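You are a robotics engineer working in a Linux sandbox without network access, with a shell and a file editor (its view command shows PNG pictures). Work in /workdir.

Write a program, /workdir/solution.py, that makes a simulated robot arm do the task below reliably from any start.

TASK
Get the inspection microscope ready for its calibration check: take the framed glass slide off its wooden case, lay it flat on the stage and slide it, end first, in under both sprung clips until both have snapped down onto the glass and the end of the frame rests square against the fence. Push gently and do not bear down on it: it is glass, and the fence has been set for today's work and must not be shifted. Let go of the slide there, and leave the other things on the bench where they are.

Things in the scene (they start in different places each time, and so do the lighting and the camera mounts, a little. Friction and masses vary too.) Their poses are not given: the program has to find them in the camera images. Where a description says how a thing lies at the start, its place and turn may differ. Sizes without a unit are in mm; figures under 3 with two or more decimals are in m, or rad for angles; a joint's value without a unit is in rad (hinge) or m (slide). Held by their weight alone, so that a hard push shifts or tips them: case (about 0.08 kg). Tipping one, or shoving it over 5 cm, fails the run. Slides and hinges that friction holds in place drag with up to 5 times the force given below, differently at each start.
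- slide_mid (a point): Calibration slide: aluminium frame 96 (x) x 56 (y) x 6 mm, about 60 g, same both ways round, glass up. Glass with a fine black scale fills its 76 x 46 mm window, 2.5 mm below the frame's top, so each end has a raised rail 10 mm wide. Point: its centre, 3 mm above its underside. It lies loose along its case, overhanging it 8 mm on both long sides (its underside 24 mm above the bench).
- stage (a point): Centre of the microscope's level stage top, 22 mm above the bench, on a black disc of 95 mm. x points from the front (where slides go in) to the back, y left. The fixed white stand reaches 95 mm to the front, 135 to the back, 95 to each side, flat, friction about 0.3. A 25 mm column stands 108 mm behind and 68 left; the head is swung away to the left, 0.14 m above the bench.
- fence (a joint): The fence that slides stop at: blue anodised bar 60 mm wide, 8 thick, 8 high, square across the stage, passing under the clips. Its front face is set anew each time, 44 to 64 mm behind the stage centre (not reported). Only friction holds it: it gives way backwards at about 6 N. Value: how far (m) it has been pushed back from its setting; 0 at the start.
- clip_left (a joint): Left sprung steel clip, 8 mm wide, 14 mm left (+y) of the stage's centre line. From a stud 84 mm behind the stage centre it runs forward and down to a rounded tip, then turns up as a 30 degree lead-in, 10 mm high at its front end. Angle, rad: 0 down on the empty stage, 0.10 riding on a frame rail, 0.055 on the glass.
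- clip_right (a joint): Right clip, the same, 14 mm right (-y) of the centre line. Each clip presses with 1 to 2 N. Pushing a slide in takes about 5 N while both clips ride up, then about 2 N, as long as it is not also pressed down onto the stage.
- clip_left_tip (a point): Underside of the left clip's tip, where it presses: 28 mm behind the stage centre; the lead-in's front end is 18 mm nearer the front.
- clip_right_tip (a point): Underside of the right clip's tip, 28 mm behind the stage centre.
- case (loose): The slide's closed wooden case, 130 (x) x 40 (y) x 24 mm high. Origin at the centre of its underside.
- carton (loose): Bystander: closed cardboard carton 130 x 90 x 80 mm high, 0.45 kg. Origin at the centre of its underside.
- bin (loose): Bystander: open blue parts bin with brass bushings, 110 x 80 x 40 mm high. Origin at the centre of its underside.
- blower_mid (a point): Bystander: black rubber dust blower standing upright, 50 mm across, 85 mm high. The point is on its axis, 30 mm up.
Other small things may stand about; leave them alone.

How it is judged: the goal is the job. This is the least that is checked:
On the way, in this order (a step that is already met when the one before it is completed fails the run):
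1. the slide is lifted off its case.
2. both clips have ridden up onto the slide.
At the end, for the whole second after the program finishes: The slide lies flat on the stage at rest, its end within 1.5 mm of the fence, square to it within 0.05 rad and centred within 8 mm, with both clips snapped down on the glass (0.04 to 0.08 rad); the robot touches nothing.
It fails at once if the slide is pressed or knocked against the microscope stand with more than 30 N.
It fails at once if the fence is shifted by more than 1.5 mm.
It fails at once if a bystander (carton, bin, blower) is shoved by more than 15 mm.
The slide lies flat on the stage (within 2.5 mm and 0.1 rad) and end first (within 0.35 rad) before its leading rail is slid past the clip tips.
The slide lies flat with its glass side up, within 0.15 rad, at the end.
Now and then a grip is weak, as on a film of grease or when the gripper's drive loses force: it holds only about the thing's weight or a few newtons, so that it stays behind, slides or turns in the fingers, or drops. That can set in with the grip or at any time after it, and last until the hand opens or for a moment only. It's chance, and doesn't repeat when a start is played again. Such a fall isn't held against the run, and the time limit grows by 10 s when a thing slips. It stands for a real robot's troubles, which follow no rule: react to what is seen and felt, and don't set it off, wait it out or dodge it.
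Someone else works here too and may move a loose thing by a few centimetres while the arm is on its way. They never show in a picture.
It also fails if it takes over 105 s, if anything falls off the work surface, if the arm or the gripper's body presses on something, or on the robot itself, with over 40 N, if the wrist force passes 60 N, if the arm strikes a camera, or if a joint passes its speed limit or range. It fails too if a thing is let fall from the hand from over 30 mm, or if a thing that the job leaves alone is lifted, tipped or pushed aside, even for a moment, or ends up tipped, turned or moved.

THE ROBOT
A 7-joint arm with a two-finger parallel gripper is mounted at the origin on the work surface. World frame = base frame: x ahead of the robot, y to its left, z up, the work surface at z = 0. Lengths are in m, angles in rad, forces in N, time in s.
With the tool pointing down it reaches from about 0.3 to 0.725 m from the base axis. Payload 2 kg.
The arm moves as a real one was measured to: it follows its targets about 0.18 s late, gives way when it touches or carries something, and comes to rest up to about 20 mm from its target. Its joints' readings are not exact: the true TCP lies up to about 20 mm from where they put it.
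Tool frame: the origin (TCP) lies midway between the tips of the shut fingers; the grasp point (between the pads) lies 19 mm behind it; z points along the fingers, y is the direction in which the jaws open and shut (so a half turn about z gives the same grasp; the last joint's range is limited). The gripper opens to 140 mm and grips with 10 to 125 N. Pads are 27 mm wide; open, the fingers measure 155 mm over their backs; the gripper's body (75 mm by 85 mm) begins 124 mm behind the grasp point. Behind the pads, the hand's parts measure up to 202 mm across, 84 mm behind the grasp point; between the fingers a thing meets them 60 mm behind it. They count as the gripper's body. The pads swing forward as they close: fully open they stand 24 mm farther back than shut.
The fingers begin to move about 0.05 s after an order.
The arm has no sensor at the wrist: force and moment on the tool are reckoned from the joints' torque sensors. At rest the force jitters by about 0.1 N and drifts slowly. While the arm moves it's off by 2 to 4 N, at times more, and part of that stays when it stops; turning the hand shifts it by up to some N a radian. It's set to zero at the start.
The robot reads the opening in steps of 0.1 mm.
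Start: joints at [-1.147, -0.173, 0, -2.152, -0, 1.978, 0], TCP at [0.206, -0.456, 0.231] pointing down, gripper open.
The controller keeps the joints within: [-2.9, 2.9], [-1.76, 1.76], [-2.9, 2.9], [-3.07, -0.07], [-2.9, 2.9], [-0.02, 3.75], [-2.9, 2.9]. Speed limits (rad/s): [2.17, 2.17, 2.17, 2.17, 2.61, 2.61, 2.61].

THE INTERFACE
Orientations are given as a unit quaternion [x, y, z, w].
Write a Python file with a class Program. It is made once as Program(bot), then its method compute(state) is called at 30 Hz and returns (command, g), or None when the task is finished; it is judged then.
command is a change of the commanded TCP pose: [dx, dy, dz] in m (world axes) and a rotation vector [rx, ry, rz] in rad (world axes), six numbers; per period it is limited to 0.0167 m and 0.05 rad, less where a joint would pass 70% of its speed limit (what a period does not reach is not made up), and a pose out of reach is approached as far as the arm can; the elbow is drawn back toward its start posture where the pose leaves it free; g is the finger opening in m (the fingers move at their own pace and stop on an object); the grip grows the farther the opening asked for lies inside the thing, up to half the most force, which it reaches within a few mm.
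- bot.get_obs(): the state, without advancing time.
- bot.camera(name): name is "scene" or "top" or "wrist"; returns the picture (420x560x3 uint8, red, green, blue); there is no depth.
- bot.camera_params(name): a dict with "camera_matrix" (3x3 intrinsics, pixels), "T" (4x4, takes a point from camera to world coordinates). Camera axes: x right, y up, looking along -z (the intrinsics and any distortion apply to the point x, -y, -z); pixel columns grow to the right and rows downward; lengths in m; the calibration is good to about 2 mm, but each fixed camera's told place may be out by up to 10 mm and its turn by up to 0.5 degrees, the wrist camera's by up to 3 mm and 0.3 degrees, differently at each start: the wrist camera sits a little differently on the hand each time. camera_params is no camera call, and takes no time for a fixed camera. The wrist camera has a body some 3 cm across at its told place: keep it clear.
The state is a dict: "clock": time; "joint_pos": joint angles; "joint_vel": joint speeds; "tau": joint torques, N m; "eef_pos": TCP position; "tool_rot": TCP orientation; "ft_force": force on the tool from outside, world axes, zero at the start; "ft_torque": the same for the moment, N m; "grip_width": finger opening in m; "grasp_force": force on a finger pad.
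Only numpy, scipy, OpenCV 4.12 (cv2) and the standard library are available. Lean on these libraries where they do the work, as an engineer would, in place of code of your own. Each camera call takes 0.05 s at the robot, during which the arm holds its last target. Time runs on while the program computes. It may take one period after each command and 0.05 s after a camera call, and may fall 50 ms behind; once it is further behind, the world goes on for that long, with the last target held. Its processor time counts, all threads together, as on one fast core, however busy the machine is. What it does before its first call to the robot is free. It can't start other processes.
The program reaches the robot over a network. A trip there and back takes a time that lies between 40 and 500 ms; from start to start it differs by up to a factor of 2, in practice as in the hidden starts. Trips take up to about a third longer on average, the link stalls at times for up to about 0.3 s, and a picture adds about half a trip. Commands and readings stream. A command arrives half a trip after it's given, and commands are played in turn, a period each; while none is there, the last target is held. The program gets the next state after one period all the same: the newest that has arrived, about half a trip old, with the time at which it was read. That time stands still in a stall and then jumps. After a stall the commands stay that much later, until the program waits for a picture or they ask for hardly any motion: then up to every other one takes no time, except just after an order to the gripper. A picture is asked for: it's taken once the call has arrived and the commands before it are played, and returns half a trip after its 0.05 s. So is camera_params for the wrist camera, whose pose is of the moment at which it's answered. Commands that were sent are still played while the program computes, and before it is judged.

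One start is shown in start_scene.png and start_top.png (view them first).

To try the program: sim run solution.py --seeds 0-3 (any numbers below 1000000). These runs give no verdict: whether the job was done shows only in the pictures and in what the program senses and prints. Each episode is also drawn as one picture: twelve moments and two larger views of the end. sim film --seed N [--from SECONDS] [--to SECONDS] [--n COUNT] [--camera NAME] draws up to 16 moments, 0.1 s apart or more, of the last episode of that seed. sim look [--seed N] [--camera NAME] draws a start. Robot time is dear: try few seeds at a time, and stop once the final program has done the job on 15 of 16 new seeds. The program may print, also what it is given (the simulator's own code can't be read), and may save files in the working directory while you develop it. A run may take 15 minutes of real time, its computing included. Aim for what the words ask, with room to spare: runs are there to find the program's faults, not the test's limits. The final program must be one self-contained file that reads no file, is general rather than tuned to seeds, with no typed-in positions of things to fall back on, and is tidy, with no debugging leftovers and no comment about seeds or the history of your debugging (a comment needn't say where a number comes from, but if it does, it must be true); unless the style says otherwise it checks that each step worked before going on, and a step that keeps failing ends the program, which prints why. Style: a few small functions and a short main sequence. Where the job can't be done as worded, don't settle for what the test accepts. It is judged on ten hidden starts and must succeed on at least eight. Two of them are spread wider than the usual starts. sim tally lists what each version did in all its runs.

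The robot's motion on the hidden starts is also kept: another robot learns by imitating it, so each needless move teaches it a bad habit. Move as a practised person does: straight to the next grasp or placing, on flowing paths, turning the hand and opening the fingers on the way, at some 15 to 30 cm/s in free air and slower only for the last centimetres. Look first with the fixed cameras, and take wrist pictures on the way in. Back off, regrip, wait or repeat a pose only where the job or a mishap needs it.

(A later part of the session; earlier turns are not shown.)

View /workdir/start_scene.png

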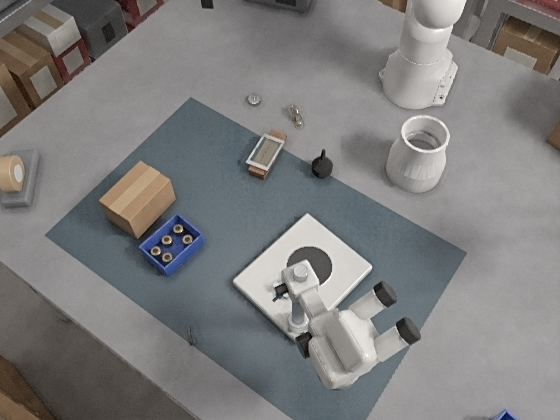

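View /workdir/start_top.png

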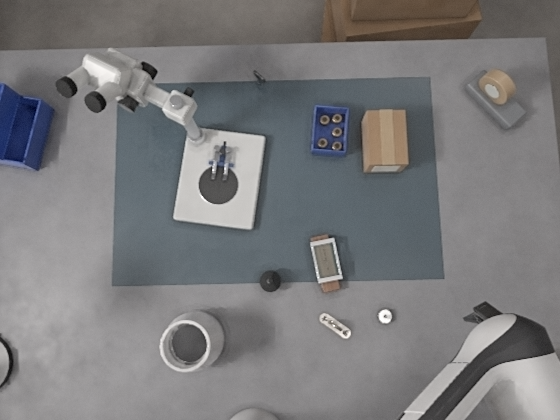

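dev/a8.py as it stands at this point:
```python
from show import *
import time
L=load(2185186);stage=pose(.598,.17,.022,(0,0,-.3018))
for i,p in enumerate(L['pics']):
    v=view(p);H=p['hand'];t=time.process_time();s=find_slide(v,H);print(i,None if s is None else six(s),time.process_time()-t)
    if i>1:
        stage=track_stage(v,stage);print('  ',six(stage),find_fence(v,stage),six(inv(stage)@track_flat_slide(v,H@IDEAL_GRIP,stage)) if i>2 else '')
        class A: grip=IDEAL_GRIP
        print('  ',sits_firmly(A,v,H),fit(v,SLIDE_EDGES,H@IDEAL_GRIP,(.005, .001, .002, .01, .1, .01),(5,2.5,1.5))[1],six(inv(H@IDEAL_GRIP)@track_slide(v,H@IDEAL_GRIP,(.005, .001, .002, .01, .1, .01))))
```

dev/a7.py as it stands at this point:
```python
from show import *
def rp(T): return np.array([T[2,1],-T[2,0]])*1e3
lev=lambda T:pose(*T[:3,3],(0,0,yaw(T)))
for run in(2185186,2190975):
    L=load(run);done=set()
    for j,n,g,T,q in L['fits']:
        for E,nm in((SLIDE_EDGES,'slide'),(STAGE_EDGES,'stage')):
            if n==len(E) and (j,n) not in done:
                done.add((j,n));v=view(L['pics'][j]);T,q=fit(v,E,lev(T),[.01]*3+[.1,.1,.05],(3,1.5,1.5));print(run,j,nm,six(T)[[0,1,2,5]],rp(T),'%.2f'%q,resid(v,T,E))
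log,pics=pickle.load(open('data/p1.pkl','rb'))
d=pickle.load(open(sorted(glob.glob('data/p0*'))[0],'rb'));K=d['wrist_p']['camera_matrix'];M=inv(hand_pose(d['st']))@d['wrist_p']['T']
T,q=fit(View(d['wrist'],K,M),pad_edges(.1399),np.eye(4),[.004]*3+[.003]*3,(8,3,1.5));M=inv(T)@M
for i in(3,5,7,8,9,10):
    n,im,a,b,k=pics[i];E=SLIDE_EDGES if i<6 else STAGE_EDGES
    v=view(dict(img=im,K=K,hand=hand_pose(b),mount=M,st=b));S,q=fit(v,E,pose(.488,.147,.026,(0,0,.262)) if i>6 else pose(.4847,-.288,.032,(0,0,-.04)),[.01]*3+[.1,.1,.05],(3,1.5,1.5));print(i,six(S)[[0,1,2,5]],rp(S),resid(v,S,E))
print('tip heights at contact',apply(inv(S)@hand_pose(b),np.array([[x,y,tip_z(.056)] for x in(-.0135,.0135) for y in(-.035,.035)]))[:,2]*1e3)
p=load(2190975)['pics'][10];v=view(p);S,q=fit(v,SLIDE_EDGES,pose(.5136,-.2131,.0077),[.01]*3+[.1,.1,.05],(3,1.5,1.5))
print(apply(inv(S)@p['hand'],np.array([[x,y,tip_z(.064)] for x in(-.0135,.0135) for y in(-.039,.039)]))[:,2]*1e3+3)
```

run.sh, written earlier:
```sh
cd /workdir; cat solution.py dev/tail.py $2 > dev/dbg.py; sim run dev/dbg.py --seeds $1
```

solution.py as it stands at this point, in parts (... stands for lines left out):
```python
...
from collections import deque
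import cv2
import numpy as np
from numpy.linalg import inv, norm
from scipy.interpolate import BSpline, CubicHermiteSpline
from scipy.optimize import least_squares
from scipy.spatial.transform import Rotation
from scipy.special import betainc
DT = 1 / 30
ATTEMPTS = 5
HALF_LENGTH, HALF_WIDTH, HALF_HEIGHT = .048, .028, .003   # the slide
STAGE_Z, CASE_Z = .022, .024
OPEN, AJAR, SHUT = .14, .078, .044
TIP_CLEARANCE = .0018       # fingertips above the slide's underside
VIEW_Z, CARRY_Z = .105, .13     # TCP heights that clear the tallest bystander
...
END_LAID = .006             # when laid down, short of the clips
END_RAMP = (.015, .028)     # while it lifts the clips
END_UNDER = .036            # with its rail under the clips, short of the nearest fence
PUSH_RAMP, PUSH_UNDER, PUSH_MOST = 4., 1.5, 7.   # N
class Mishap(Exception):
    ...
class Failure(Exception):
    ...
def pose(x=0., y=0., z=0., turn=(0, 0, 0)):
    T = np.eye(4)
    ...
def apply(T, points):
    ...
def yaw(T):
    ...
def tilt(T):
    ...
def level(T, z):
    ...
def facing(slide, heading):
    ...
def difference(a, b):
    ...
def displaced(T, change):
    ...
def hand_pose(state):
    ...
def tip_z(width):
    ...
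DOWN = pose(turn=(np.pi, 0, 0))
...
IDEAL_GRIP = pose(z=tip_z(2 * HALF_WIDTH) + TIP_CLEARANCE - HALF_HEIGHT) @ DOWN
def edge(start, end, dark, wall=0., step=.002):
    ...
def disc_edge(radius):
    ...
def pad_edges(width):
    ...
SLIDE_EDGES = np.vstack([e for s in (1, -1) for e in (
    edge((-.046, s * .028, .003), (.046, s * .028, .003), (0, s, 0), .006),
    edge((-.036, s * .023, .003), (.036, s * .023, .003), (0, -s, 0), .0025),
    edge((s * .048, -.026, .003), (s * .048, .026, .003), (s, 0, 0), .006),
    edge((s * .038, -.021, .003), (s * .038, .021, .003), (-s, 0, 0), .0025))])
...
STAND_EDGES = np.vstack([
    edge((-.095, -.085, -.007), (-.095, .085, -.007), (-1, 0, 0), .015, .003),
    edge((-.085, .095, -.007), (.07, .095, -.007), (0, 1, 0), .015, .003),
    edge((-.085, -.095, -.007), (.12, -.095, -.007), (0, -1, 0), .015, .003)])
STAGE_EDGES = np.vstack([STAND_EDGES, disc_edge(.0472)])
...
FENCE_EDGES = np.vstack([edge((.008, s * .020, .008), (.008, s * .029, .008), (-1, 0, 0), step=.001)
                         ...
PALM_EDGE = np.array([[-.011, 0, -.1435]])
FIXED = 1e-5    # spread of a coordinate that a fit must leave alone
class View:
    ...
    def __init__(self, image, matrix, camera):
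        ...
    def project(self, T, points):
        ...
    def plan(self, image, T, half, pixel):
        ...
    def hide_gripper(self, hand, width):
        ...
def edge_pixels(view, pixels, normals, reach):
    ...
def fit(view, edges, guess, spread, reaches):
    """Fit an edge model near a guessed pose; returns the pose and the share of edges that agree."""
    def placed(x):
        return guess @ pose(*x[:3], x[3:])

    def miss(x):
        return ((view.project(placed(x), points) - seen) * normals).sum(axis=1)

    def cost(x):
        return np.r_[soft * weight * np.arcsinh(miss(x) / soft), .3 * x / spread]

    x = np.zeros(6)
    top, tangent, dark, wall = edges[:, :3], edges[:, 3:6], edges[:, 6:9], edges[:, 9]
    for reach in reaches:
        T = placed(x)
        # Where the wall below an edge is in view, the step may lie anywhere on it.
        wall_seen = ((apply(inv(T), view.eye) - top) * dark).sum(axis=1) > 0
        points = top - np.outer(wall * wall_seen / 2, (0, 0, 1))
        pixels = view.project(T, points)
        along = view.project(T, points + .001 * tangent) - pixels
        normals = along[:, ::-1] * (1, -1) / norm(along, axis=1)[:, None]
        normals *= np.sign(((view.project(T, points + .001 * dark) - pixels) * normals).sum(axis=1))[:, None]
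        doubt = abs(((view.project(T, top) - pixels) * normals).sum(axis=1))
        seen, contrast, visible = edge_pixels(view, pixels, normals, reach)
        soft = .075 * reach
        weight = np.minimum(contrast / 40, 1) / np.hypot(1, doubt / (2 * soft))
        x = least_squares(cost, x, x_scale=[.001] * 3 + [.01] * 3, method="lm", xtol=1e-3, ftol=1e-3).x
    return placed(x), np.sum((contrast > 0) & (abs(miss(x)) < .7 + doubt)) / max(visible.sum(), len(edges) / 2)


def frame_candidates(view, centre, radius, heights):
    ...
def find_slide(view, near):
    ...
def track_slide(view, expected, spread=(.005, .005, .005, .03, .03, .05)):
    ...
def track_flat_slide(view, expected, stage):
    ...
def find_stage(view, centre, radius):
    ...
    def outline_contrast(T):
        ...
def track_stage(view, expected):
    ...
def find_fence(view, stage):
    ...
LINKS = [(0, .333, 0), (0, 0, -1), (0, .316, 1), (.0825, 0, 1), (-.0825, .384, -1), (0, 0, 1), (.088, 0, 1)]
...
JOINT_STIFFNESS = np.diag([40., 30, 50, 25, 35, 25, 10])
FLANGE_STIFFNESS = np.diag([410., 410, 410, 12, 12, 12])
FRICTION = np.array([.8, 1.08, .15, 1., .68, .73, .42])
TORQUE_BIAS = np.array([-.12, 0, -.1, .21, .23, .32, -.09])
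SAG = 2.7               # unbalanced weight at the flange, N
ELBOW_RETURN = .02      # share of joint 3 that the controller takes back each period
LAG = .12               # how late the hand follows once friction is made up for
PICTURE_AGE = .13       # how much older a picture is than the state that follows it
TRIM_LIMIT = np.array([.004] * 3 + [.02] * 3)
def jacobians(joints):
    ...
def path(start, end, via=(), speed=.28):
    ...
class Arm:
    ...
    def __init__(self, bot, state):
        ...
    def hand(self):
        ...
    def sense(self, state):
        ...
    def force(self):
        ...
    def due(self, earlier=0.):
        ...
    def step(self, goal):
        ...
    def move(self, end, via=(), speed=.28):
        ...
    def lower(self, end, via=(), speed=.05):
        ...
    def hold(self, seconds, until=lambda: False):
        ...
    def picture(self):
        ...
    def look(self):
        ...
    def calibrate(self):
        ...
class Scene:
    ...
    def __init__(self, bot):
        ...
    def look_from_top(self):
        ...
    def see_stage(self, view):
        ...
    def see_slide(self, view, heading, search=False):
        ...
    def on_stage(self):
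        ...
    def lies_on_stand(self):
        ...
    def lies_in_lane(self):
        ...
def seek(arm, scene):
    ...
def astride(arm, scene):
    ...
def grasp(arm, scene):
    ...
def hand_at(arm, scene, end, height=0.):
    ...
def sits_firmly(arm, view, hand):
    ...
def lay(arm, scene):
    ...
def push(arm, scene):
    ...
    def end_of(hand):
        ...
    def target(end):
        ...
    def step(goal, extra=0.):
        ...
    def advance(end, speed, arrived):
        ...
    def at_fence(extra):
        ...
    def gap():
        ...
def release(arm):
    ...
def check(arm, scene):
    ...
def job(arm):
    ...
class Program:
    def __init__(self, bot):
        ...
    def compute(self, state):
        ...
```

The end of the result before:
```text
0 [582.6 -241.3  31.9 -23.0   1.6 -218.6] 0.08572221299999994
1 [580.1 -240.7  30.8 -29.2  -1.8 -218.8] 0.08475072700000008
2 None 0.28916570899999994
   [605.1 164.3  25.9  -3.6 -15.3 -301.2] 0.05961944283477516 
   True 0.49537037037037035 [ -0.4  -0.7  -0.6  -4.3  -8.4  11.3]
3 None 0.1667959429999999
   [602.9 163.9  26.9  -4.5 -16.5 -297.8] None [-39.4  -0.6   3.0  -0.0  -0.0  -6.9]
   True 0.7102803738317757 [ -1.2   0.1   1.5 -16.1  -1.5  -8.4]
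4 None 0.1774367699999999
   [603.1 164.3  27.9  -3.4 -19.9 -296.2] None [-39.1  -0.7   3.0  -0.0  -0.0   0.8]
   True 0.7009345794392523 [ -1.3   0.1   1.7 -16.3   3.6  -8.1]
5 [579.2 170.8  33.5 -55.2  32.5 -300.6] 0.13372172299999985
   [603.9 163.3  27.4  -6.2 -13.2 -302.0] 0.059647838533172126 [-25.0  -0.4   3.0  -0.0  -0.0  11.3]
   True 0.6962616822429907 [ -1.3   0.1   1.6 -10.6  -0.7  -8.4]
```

```bash
cd /workdir; python3 - <<'E'
s=open('solution.py').read()
s=s.replace('''        return np.r_[soft * weight * np.arcsinh(miss(x) / soft), .3 * x / spread]
''','''        error = miss(x)
        error -= excuse * (np.bincount(group, weight * error) / (np.bincount(group, weight) + 1e-9))[group]
        return np.r_[soft * weight * np.arcsinh(error / soft), .3 * x / spread]
''')
s=s.replace('''    for reach in reaches:
        T = placed(x)
        # Where the wall below an edge is in view, the step may lie anywhere on it.
''','''    group = np.r_[0, np.cumsum(np.diff(dark, axis=0).any(axis=1))]
    for reach in reaches:
        T = placed(x)
        # Where the wall below an edge is in view, the step may lie anywhere on it,
        # so an error common to that whole edge is partly excused.
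''')
s=s.replace('''        weight = np.minimum(contrast / 40, 1) / np.hypot(1, doubt / (2 * soft))
''','''        weight = np.minimum(contrast / 40, 1)
        excuse = 1 - 1 / np.hypot(1, doubt / (2 * soft))
''')
open('solution.py','w').write(s)
E
python3 dev/a8.py; python3 dev/a7.py | cut -c1-70; sh dev/run.sh 0; python3 dev/show.py -1 4 7 | cut -c1-160
```

View /workdir/m1.png

```text
0 [582.6 -241.3  31.9 -25.6   1.4 -218.7] 0.04081129800000016
1 [580.1 -240.7  30.9 -29.1  -1.8 -219.0] 0.04113974499999995
2 None 0.15514086100000002
   [605.2 164.3  25.8  -7.2 -14.2 -305.1] 0.05964991448004797 
   False 0.6422018348623854 [  0.6  -0.5 -11.1  -6.6 -323.3   5.1]
3 None 0.15102740400000014
   [603.0 164.0  26.8 -10.8 -14.7 -301.1] None [-39.4  -0.9   3.0  -0.0  -0.0  -3.5]
   True 0.7102803738317757 [ -1.1   0.1   1.4 -17.8  -5.5  -8.0]
4 None 0.20152981699999994
   [603.4 164.4  27.6 -12.1 -15.3 -301.9] None [-39.2  -1.0   3.0  -0.0  -0.0   5.6]
   True 0.6915887850467289 [ -1.2   0.1   1.6 -16.1  -4.8  -7.9]
5 [579.2 170.7  33.3 -55.5  29.0 -299.7] 0.12754407200000006
   [604.0 163.5  27.4 -10.6 -12.4 -302.1] 0.05966502576286947 [-25.0  -0.6   3.0  -0.0  -0.0  11.2]
   True 0.6915887850467289 [ -1.2   0.1   1.5 -14.6  -5.0  -7.9]
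2185186 0 slide [582.6 -241.3  31.9 -218.7] [-27.8  -1.7] 1.00  0.10(1
2185186 1 slide [580.1 -240.7  30.9 -219.1] [-29.8  -4.9] 0.99 -0.02( 
2185186 2 stage [605.2 164.3  25.7 -305.1] [ -5.9 -15.9] 0.77  0.49( 8
2185186 3 stage [603.0 164.0  26.8 -301.2] [-10.1 -16.0] 0.87  0.11( 9
2185186 5 stage [603.9 163.4  27.4 -302.0] [ -6.4 -13.8] 0.90 -0.10(10
2190975 0 slide [452.0 -325.5  33.0 155.2] [-29.2  23.0] 1.00  0.16(11
2190975 1 slide [451.7 -323.6  31.8 150.9] [-48.8   6.6] 0.91 -0.06(10
2190975 2 slide [452.3 -323.0  31.6 152.7] [-48.3   2.7] 0.94 -0.02(11
2190975 3 slide [452.2 -323.3  31.7 150.8] [-34.4   5.2] 0.83  0.06(11
2190975 4 slide [452.4 -323.5  31.7 149.2] [-37.6   2.9] 0.84  0.00(11
2190975 5 slide [452.7 -323.5  31.6 149.7] [-34.7  -0.8] 0.86 -0.02(11
2190975 6 slide [452.6 -323.4  31.7 149.6] [-33.2   1.0] 0.84 -0.02(11
2190975 7 slide [511.7 -212.6  16.9  -0.3] [ -2.3  -6.8] 0.89 -0.06(12
2190975 8 slide [513.7 -213.2   7.8  -3.2] [ -2.7 -10.3] 0.83 -0.05(11
2190975 9 slide [513.9 -213.3   7.5  -3.3] [-30.2  -1.8] 0.92 -0.00(10
2190975 10 slide [513.6 -213.1   7.7  -2.2] [-37.1  -7.9] 0.84 -0.05(1
2190975 11 slide [513.7 -215.5   9.2  -7.5] [-26.8  -7.6] 0.90  0.13(1
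3 [484.6 -289.1  31.5 -42.7] [-29.8  -4.0]  0.06( 78)  0.10( 67) -0.04
5 [484.8 -287.1  31.6 -41.6] [-27.3  -7.9] -0.09( 82) -0.20( 75) -0.03
7 [488.9 146.1  28.4 258.1] [-11.6  -7.5]  0.55( 62)  0.02( 71)  0.05(
8 [487.4 147.6  27.6 259.1] [ -5.1 -12.5]  0.88( 57)  0.09( 76)  0.00(
9 [488.0 148.0  26.7 258.3] [-14.3 -11.3] -0.09( 68)  0.11( 66)  0.13(
10 [486.7 148.6  27.2 260.2] [ -8.9 -12.2]  1.29( 54)  0.06( 72)  0.01
tip heights at contact [  2.5   1.3   1.9   0.6]
[  3.6   0.7   3.4   0.5]
seed 0: ran (22.79 s, 0.15 s of it while the program computed)
  peaks (forces smoothed over 0.04 s; joint_speed as a share of its limit): {'wrist_N': 8.28, 'joint_speed': 0.28}
  printed:
    gap 0.05940317248109084 (np.float64(0.05915662702489077), np.float64(-0.0003523611522568554))
    Done: the slide lies -1.1 mm from the fence, 1.7 mm off centre, -0.005 rad askew
    /workdir/data/run_2194928.pkl trip 0.40
seed 0 drawn, picture: /workdir/pics/film_6_0.png
1 run
 7.03 [619.5 -109.1  29.6] e [  0.4   0.3   1.6   1.1  -1.3  -0.7] c [  2.1   3.1   2.2] F [ -1.3  -2.1  -0.6] 51.9 64 grasp/hold
 7.17 [619.5 -108.6  29.3] e [  0.4   0.4   1.3   1.6  -1.8  -0.5] c [ -0.1   2.9   5.4] F [ -5.1  -1.0   3.5] 51.9 65 lay/move
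 7.30 [619.9 -106.8  29.3] e [  0.4   0.4   1.2   1.7  -1.7  -0.4] c [ -3.0   3.1   9.4] F [ -4.8  -0.7   3.5] 51.9 65 lay/move
 7.42 [620.4 -103.5  29.3] e [  0.4   0.4   1.2   1.8  -1.7  -0.4] c [ -6.9   4.2   8.7] F [ -4.9  -0.8   3.5] 51.9 65 lay/move
 7.56 [621.2 -99.2  29.4] e [  0.4   0.4   1.0   1.7  -1.8  -0.5] c [ -9.3   4.5   8.3] F [ -3.9  -0.7   0.1] 51.9 64 lay/move
 7.67 [622.3 -94.1  30.6] e [  1.0  -0.1  -8.1   0.8  -2.6   0.3] c [ -8.1   4.3   8.1] F [ -3.6  -0.2  -3.3] 51.9 64 lay/move
 7.79 [621.9 -86.4  40.5] e [  1.8  -4.2 -21.9   1.2   3.3   2.3] c [ -3.6   0.9   7.3] F [ -3.0  -0.6  -4.4] 51.9 64 lay/move
 7.95 [619.2 -65.8  70.4] e [  5.3 -10.7 -19.9   1.2   6.2  -0.1] c [ -1.7  -1.6   6.7] F [ -4.3  -3.9  -2.6] 51.9 64 lay/move
 8.08 [614.6 -28.8 100.9] e [ 12.6 -16.2 -10.4  -0.1   1.5  -2.3] c [ -1.5  -1.9   6.4] F [ -2.7  -2.3  -0.9] 51.9 64 lay/move
 8.23 [603.9  30.5 123.6] e [ 17.1  -7.1   0.3  -1.0 -14.6   0.3] c [ -1.2  -2.1   6.2] F [ -3.6  -4.2   0.5] 51.9 64 lay/move
 8.35 [588.2  81.7 130.3] e [ 18.3  -8.4   1.5  -2.0 -18.8   5.2] c [ -0.9  -2.3   6.1] F [ -2.7  -2.8  -1.3] 53.8 34 lay/move
 8.50 [563.4 141.7 130.9] e [ 10.8   0.5   0.9  -3.9 -13.8   6.5] c [ -0.4  -2.5   6.0] F [ -2.9   0.0  -1.6] 54.2 27 lay/move
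 8.62 [543.2 186.1 129.1] e [  7.3  -2.6  -0.0  -6.4  -8.6   6.9] c [  2.1  -1.4   2.9] F [ -4.1  -2.8  -2.5] 54.2 27 lay/move
 8.76 [524.0 227.4 127.1] e [  3.3  -3.6   0.2  -8.0  -4.8   5.7] c [  3.6  -0.3   0.9] F [ -2.0  -0.8  -3.1] 54.2 27 lay/move
 8.87 [509.6 255.9 126.4] e [  2.0 -11.0   3.2 -10.1  -4.1   5.8] c [  3.7  -0.3   0.8] F [ -3.7  -0.9  -1.5] 54.2 27 lay/move
 9.03 [493.3 289.0 123.8] e [ -3.7  -7.0   5.9 -11.7  -7.5   3.9] c [  3.9  -0.3   0.8] F [ -5.0  -3.3  -1.5] 54.2 27 lay/move
 9.15 [484.3 308.9 116.2] e [ -4.6  -8.8   5.0 -11.7  -9.3   3.9] c [  3.5   0.4   0.8] F [ -3.7  -0.5  -0.9] 54.2 27 lay/move
 9.29 [477.2 324.9 104.1] e [ -6.3  -7.4   0.7 -11.2  -7.8   3.7] c [  1.3   3.0   0.9] F [ -2.6  -1.4  -0.6] 54.2 27 lay/move
 9.40 [474.0 333.1  95.6] e [ -6.8  -6.9   0.3 -10.3  -5.9   4.2] c [  0.0   3.6   1.8] F [ -3.6  -1.0  -2.4] 54.2 27 lay/move
-- picture 2
10.02 [475.8 338.8  82.1] e [ -3.9  -4.1  -2.9  -7.5  -6.7  -0.0] c [  1.4   4.9   1.6] F [ -3.8  -4.2  -0.9] 54.2 27 lay/lower
10.15 [476.1 339.7  82.7] e [ -3.5  -3.4  -2.3  -6.7  -7.8   0.2] c [  2.6   1.8   1.3] F [ -3.4  -2.8  -0.6] 54.2 27 lay/lower
10.27 [475.9 340.1  82.7] e [ -3.4  -3.3  -2.3  -6.6  -7.9   0.3] c [  4.0   0.5   1.4] F [ -3.4  -3.1  -1.0] 54.2 27 lay/lower
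10.38 [475.8 340.2  82.6] e [ -3.4  -3.5  -2.4  -6.7  -7.8   0.0] c [  4.0   0.6   1.4] F [ -3.6  -2.9  -0.7] 54.2 27 lay/lower
10.54 [477.3 339.1  80.0] e [ -2.8  -3.5  -1.1  -7.3  -7.5   0.3] c [  3.9   0.5   1.4] F [ -4.2  -2.0  -0.5] 54.2 27 lay/lower
10.68 [480.9 338.3  72.6] e [ -1.6  -1.9   1.5  -4.8  -6.7  -3.0] c [  3.8   0.4   1.4] F [ -2.6  -1.6   0.0] 54.2 27 lay/lower
10.77 [483.2 337.7  65.7] e [ -1.4  -0.5   6.7  -3.0  -4.4  -3.9] c [  2.6   1.7   1.5] F [ -4.2  -1.3  -0.0] 54.2 27 lay/lower
10.93 [485.7 336.0  49.6] e [  0.1  -1.0   1.3  -3.7  -2.6  -2.6] c [  0.1   3.3   2.7] F [ -4.1  -1.1  -2.5] 54.2 27 lay/lower
-- picture 3
11.07 [485.9 335.7  39.2] e [ -0.1  -1.0   2.3  -4.2   1.3  -0.4] c [ -1.2   2.3   5.3] F [ -3.9  -1.6  -3.0] 54.2 27 lay/lower
11.65 [485.3 337.0  34.3] e [ -0.6   0.3  -2.7  -4.6   1.1   2.1] c [  0.3   3.9   1.9] F [ -4.8  -2.4  -3.0] 54.2 27 lay/lower
11.80 [485.2 337.0  34.3] e [ -0.6   0.3  -2.7  -4.6   1.1   2.1] c [  2.0   2.2   1.6] F [ -4.7  -2.4  -3.0] 54.2 27 lay/lower
11.89 [485.2 337.1  34.3] e [ -0.6   0.2  -2.7  -4.7   1.0   2.1] c [  3.6   0.4   1.6] F [ -4.5  -2.4  -3.1] 54.2 27 lay/lower
12.05 [485.7 336.9  34.2] e [  0.0  -0.1  -2.2  -5.3  -0.5   2.0] c [  3.6   0.4   1.6] F [ -4.4  -2.5  -3.4] 54.2 27 lay/lower
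12.19 [486.2 336.2  33.6] e [  0.7  -0.9  -0.8  -6.4  -3.0   2.3] c [  1.8   2.5   1.7] F [ -4.0  -2.0  -3.4] 54.2 27 lay/lower
12.32 [486.2 335.7  31.8] e [  0.8  -1.6   0.1  -7.5  -4.7   2.9] c [  0.4   4.2   1.7] F [ -5.2  -1.0  -2.5] 54.2 27 lay/lower
12.46 [485.8 335.8  29.3] e [  0.6  -1.6   0.3  -7.4  -4.8   3.2] c [  0.7   4.4   1.7] F [ -4.9  -1.4  -2.3] 54.2 27 lay/lower
12.60 [485.6 336.1  26.9] e [  0.4  -1.4  -0.1  -6.9  -4.5   3.0] c [  1.2   4.9   2.0] F [ -3.6  -1.0  -0.0] 54.2 27 lay/hold
12.72 [485.9 336.7  26.7] e [  0.8  -0.9   1.0  -4.3  -5.0   2.2] c [  1.4   5.0   2.5] F [ -3.6  -0.7  -1.2] 54.4 25 lay/hold
12.84 [485.8 337.1  26.7] e [  0.7  -0.5   1.5  -2.7  -4.4   0.8] c [  1.0   4.7   3.2] F [ -3.3  -0.4  -0.8] 54.4 25 lay/hold
13.00 [485.5 337.5  26.6] e [  0.4  -0.1   1.5  -1.3  -3.7  -0.7] c [  0.6   4.2   3.0] F [ -2.9  -0.8  -0.6] 54.4 25 push/advance/step
13.12 [485.3 337.8  26.6] e [  0.2   0.2   1.5  -0.7  -3.2  -1.7] c [ -0.8   3.1   3.2] F [ -2.7  -0.9   0.0] 54.4 25 push/advance/step
13.26 [485.3 337.8  26.6] e [  0.2   0.2   1.4  -0.5  -2.8  -2.2] c [ -0.8   3.1   3.2] F [ -2.8  -1.1   1.4] 54.4 26 push/advance/step
13.39 [485.4 337.9  26.6] e [  0.3   0.3   1.5  -0.1  -2.7  -2.4] c [  3.5   3.5   4.2] F [ -3.1  -1.1  -0.2] 54.4 25 push/advance/step
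13.53 [485.6 337.9  26.6] e [ -0.2   0.3  -0.0   0.1  -2.7  -2.3] c [ 11.6   4.0   6.2] F [ -3.7  -0.8  -0.5] 54.4 25 push/advance/step
13.67 [487.1 338.0  26.7] e [ -0.8   0.4  -0.0   0.8  -3.5  -2.0] c [ 13.1   3.4   6.5] F [ -3.4  -1.4  -1.0] 54.4 27 push/advance/step
13.80 [490.6 337.9  26.7] e [ -0.6   0.3  -0.0   1.9  -5.5  -1.7] c [ 13.2   2.8   6.4] F [ -3.3  -0.9  -1.7] 54.2 27 push/advance/step
13.93 [498.5 337.5  27.7] e [  3.3  -0.1   0.9   4.0 -11.5  -2.2] c [  6.5   1.9   4.7] F [ -7.1  -1.5  -1.3] 54.2 27 push/advance/step
14.03 [501.0 337.5  28.4] e [  1.7  -0.1   1.5   4.6  -9.7  -2.5] c [  5.3   2.2   4.5] F [ -8.3  -0.5  -2.0] 51.9 63 push/advance/step
14.20 [503.5 337.4  28.2] e [  0.3  -0.2   1.3   4.3  -4.7  -2.6] c [  4.6   3.1   4.5] F [ -9.9  -0.9   1.2] 51.9 63 push/advance/step
14.31 [503.6 337.3  28.5] e [ -3.1  -0.3   1.4   3.4   1.2  -2.7] c [  4.4   3.5   4.5] F [ -9.5  -0.9   1.0] 51.9 63 push/advance/step
14.47 [503.7 337.2  28.7] e [ -6.0  -0.4   1.6   1.8   8.2  -2.7] c [  4.7   3.8   4.5] F [ -9.6  -1.8   1.7] 51.9 63 push/advance/step
14.59 [503.9 337.2  28.8] e [ -8.0  -0.4   1.7  -0.1  11.6  -2.0] c [  7.3   5.8   3.7] F [-10.1  -2.4   1.6] 51.9 63 push/advance/step
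14.72 [504.4 337.3  28.9] e [ -9.1  -0.4   1.8  -2.0  13.5  -1.7] c [  6.5   4.1   6.0] F [-10.3  -2.4   1.4] 51.9 63 push/advance/step
14.84 [504.8 337.4  28.9] e [ -9.7  -0.3   1.8  -3.0  14.1  -1.1] c [  7.5   2.6   8.8] F [-10.3  -2.6   1.6] 51.9 63 push/advance/step
14.98 [505.2 337.5  28.9] e [ -9.7  -0.2   1.8  -3.0  13.8  -0.8] c [  9.5   2.8   9.2] F [-10.2  -2.5   1.8] 51.9 63 push/advance/step
15.12 [505.2 337.4  28.9] e [ -9.9  -0.2   1.7  -3.3  13.7  -0.4] c [ 11.4   2.9   9.6] F [-10.4  -2.4   2.0] 51.9 63 push/advance/step
15.26 [505.7 337.5  29.0] e [ -9.4  -0.2   1.8  -3.2  12.3   0.1] c [ 11.4   3.0   9.6] F [-10.6  -2.4   1.2] 51.9 63 push/advance/step
15.39 [506.1 337.5  29.1] e [ -8.9  -0.2   1.9  -3.1  11.2   0.5] c [ 10.3   2.9   9.4] F [-10.9  -2.5   0.3] 51.9 63 push/advance/step
15.52 [507.1 337.6  29.2] e [ -8.0  -0.1   2.1  -2.3   8.7   0.4] c [  8.4   2.8   9.0] F [-10.0  -2.8  -1.8] 51.9 63 push/advance/step
-- picture 4
16.12 [516.8 336.2  28.7] e [  1.8  -1.4   1.5   6.4 -10.8  -2.5] c [  4.9   2.9   7.2] F [ -3.9  -0.0  -4.2] 51.9 63 push/advance/step
16.25 [516.9 336.2  28.7] e [  1.8  -1.4   1.5   6.3 -10.8  -2.5] c [  4.7   3.3   4.8] F [ -3.9  -0.1  -4.1] 51.9 63 push/advance/step
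16.39 [516.9 336.1  28.7] e [  1.8  -1.4   1.5   6.3 -10.8  -2.5] c [  5.3   2.7   4.4] F [ -4.0  -0.1  -4.0] 51.9 63 push/advance/step
16.52 [516.9 336.0  28.4] e [  1.6  -1.4   1.3   6.0 -10.5  -2.4] c [  5.5   2.5   4.4] F [ -2.9  -0.2  -2.5] 51.9 63 push/advance/step
16.63 [517.0 335.9  28.2] e [  1.3  -1.4   1.1   5.5 -10.2  -2.4] c [  5.5   2.6   4.4] F [ -4.6  -0.5  -0.6] 51.9 63 push/advance/step
16.79 [517.3 335.6  28.3] e [ -0.1  -1.5   1.1   1.7  -5.7  -2.5] c [  5.4   2.7   4.4] F [ -5.7  -0.5  -0.9] 51.9 63 push/advance/step
16.88 [518.0 335.7  28.4] e [ -1.6  -1.3   1.2   0.7  -4.0  -2.1] c [  5.4   2.8   4.4] F [ -4.9  -0.6  -0.7] 51.9 63 push/advance/step
17.03 [522.6 335.8  28.3] e [  0.1  -1.0   1.1   0.9  -5.9  -1.5] c [  5.4   2.9   4.4] F [ -5.0  -1.3   0.6] 51.9 63 push/advance/step
17.18 [524.8 336.1  28.4] e [ -0.8  -0.6   1.1  -0.4  -3.8  -1.2] c [  5.4   3.0   4.4] F [ -5.7  -1.4   0.1] 51.9 63 push/advance/step
17.30 [527.1 336.4  28.5] e [ -1.7  -0.1   1.1  -1.2  -3.2  -0.8] c [  5.4   3.0   4.5] F [ -5.5  -1.6  -0.4] 51.9 63 push/advance/step
17.44 [529.9 336.8  28.5] e [ -1.9   0.4   1.0  -1.5  -2.9  -0.5] c [  5.4   3.0   4.5] F [ -5.6  -3.2  -0.4] 51.9 63 push/advance/step
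17.57 [532.4 337.1  28.5] e [ -2.0   0.8   1.0  -1.9  -2.7  -0.2] c [  5.4   2.9   4.5] F [ -6.1  -3.7  -2.1] 51.9 63 push/advance/step
17.69 [534.7 337.4  28.5] e [ -2.0   1.1   1.0  -2.3  -2.7  -0.0] c [  5.4   2.8   4.5] F [ -7.1  -3.4  -2.1] 51.9 63 push/advance/step
17.86 [537.2 337.7  28.6] e [ -1.3   1.4   1.0  -2.3  -2.7   0.3] c [  5.4   2.8   4.5] F [ -7.7  -1.9  -1.7] 51.9 63 push/advance/step
17.98 [538.6 337.9  28.6] e [ -1.3   1.7   1.0  -2.3  -2.7   0.4] c [  5.4   2.6   4.5] F [ -6.8  -2.2  -0.9] 51.9 63 push/advance/step
18.07 [539.4 338.0  28.6] e [ -1.3   1.8   1.0  -2.2  -2.7   0.4] c [  4.4   1.9   4.8] F [ -6.4  -1.4  -0.5] 51.9 63 push/advance/step
18.25 [540.5 338.1  28.6] e [ -0.8   1.9   1.0  -1.6  -2.6   0.5] c [  2.1   0.2   5.6] F [ -6.7  -1.8  -0.8] 51.9 63 push/advance/step
18.38 [540.9 338.1  28.6] e [ -0.6   1.9   1.0  -1.3  -2.5   0.6] c [  0.6  -1.3   6.6] F [ -6.3  -2.1  -0.7] 51.9 63 push/advance/step
18.52 [541.0 338.1  28.6] e [ -0.6   1.9   1.0  -0.9  -2.3   0.6] c [ -0.7  -2.8   7.6] F [ -6.1  -2.2  -0.3] 51.9 63 push/advance/step
18.60 [541.0 338.1  28.6] e [ -0.6   1.9   1.0  -0.7  -2.2   0.6] c [ -0.5  -3.4   8.8] F [ -6.2  -2.3  -0.3] 51.9 63 push/advance/step
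18.77 [541.1 338.1  28.6] e [ -0.6   1.9   1.0  -0.5  -2.0   0.7] c [  0.1  -3.7   9.6] F [ -6.4  -2.1  -0.3] 51.9 63 push/advance/step
18.91 [541.1 338.1  28.6] e [ -0.6   1.9   1.0  -0.3  -1.9   0.8] c [  1.0  -3.8   9.8] F [ -5.9  -1.9  -0.2] 51.9 63 push/advance/step
-- picture 5
19.52 [541.4 337.6  28.7] e [ -0.2   1.3   1.0   0.1  -1.6   2.6] c [ -5.9  -4.0   8.9] F [ -5.3  -0.6  -0.9] 51.9 63 release
19.65 [541.4 337.6  28.7] e [ -0.2   1.3   1.1   0.2  -1.6   2.7] c [ -8.2  -3.9   8.3] F [ -5.2  -0.6  -0.9] 51.9 63 release/hold
19.80 [541.4 337.6  28.7] e [ -0.2   1.3   1.1   0.2  -1.6   2.7] c [ -7.4  -3.3   7.1] F [ -5.2  -0.5  -0.9] 51.9 63 release/hold
19.91 [541.4 337.7  28.7] e [ -0.3   1.4   1.0   0.5  -1.4   2.4] c [ -6.5  -2.7   6.0] F [ -4.4  -1.4  -0.8] 51.9 63 release/hold
20.06 [541.2 337.2  28.4] e [ -0.5   0.9   0.7   0.1  -0.8   1.9] c [ -5.1  -2.0   9.0] F [ -3.5  -1.3  -1.3] 74.2 0 check/move
20.20 [541.5 336.6  28.4] e [ -0.1   0.3   0.7  -0.2  -0.9   0.9] c [ -2.8  -0.6   9.4] F [ -3.3  -0.9  -1.4] 78.0 0 check/move
20.30 [541.6 336.4  28.3] e [ -0.0   0.2   0.7  -0.2  -0.9   0.7] c [ -2.5  -1.1   9.4] F [ -3.4  -1.1  -1.5] 78.0 0 check/move
20.46 [541.6 336.4  28.7] e [ -0.0   0.2   0.8  -0.3  -0.8   0.7] c [ -1.4  -2.8   9.5] F [ -3.2  -1.2  -2.3] 78.0 0 check/move
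20.58 [542.1 336.6  33.4] e [  0.5   0.4  -1.6  -1.9   1.2   0.5] c [ -0.9  -3.7   9.5] F [ -2.5  -0.4  -2.3] 78.0 0 check/move
20.73 [543.8 337.3  46.2] e [  2.2   1.1  -1.6  -2.6   1.3  -0.1] c [ -1.0  -3.8   9.5] F [ -2.5  -0.0  -1.5] 78.0 0 check/move
20.84 [544.8 337.6  58.6] e [  3.2   1.4  -2.3  -1.9  -0.7  -0.6] c [ -2.1  -4.5   8.4] F [ -3.4  -2.2  -0.6] 78.0 0 check/move
-1 82 [  0.0   0.0  -4.4  -1.7  -0.2  -2.2] 0.88 d [  0.0   0.0  -4.4  -1.7  -0.2  -2.2]
0 258 [580.7 -242.3  33.3 -28.2   2.7 -221.8] 1.00 d [  2.3   0.9   3.3 -28.2  -1.0  40.0]
1 258 [580.6 -241.0  31.8 -35.0   1.6 -218.8] 1.00 d [ -0.4   1.3  -1.4  -6.7  -1.9   3.0]
2 275 [608.2 167.6  13.9   2.6   2.0 -302.8] 0.31 d [  9.3  -2.3  -8.1   2.3   2.3  -1.2]
2 175 [605.2 162.9  28.2  -0.6  -2.8 -303.2] 1.00 d [  7.8  -7.7   6.2  -0.2  -2.9  -1.6]
2 275 [604.2 163.4  28.8  -9.3 -14.2 -303.7] 0.79 d [ -1.1   0.2   0.6  -6.8 -12.6  -0.5]
2 258 [554.1 181.4  83.1  -8.9 -12.7 -299.5] 0.58 d [  1.2  -0.4  -0.2   2.1 -10.5   0.8]
3 275 [603.6 164.2  27.5 -16.9 -14.5 -304.7] 0.92 d [ -0.8   0.6  -1.2  -7.5  -1.4  -0.9]
3 258 [563.8 176.3  37.8 -22.3 -22.5 -309.1] 0.85 d [  0.2   0.1   1.6  -6.8 -11.1  -7.1]
4 275 [604.3 163.8  27.7  -7.1 -16.9 -302.3] 0.83 d [  0.7  -0.2   0.1  10.0  -0.8   2.3]
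4 258 [592.2 166.3  30.5  -7.1 -16.9 -312.8] 0.68 d [ -1.7  -0.0   0.0  -0.0  -0.0  -5.0]
4 18 [661.0 146.1  28.7  -7.1 -16.9 -302.3] 1.00 d [ -0.1  -0.0  -0.0   0.0   0.0   0.0]
5 275 [603.8 163.3  27.5 -13.4 -24.8 -301.8] 0.95 d [ -0.3  -0.6  -0.1  -5.0  -8.8   0.5]
5 258 [615.3 161.9  30.8 -13.4 -24.8 -301.4] 0.74 d [  0.0   0.0  -0.0  -0.0   0.0  -1.1]
5 18 [660.3 145.8  29.1 -13.4 -24.8 -301.8] 1.00 d [ -0.3  -0.0  -0.0   0.0   0.0   0.0]
6 258 [616.5 160.8  30.9  -8.8  -3.0 -306.6] 0.87 d [ -0.6  -0.7  -1.6  -4.3  16.0  -6.6]
6 275 [604.9 162.6  27.5 -11.0 -25.3 -301.1] 0.91 d [  1.2  -0.4  -0.1   2.5  -0.1   0.7]
6 258 [616.6 160.7  30.8 -10.9 -25.3 -305.9] 0.88 d [  0.2   0.0  -0.0  -0.0   0.0   0.6]
6 18 [661.0 145.2  29.1 -11.0 -25.3 -301.1] 1.00 d [ -0.2  -0.0  -0.0   0.0   0.0   0.0]
```

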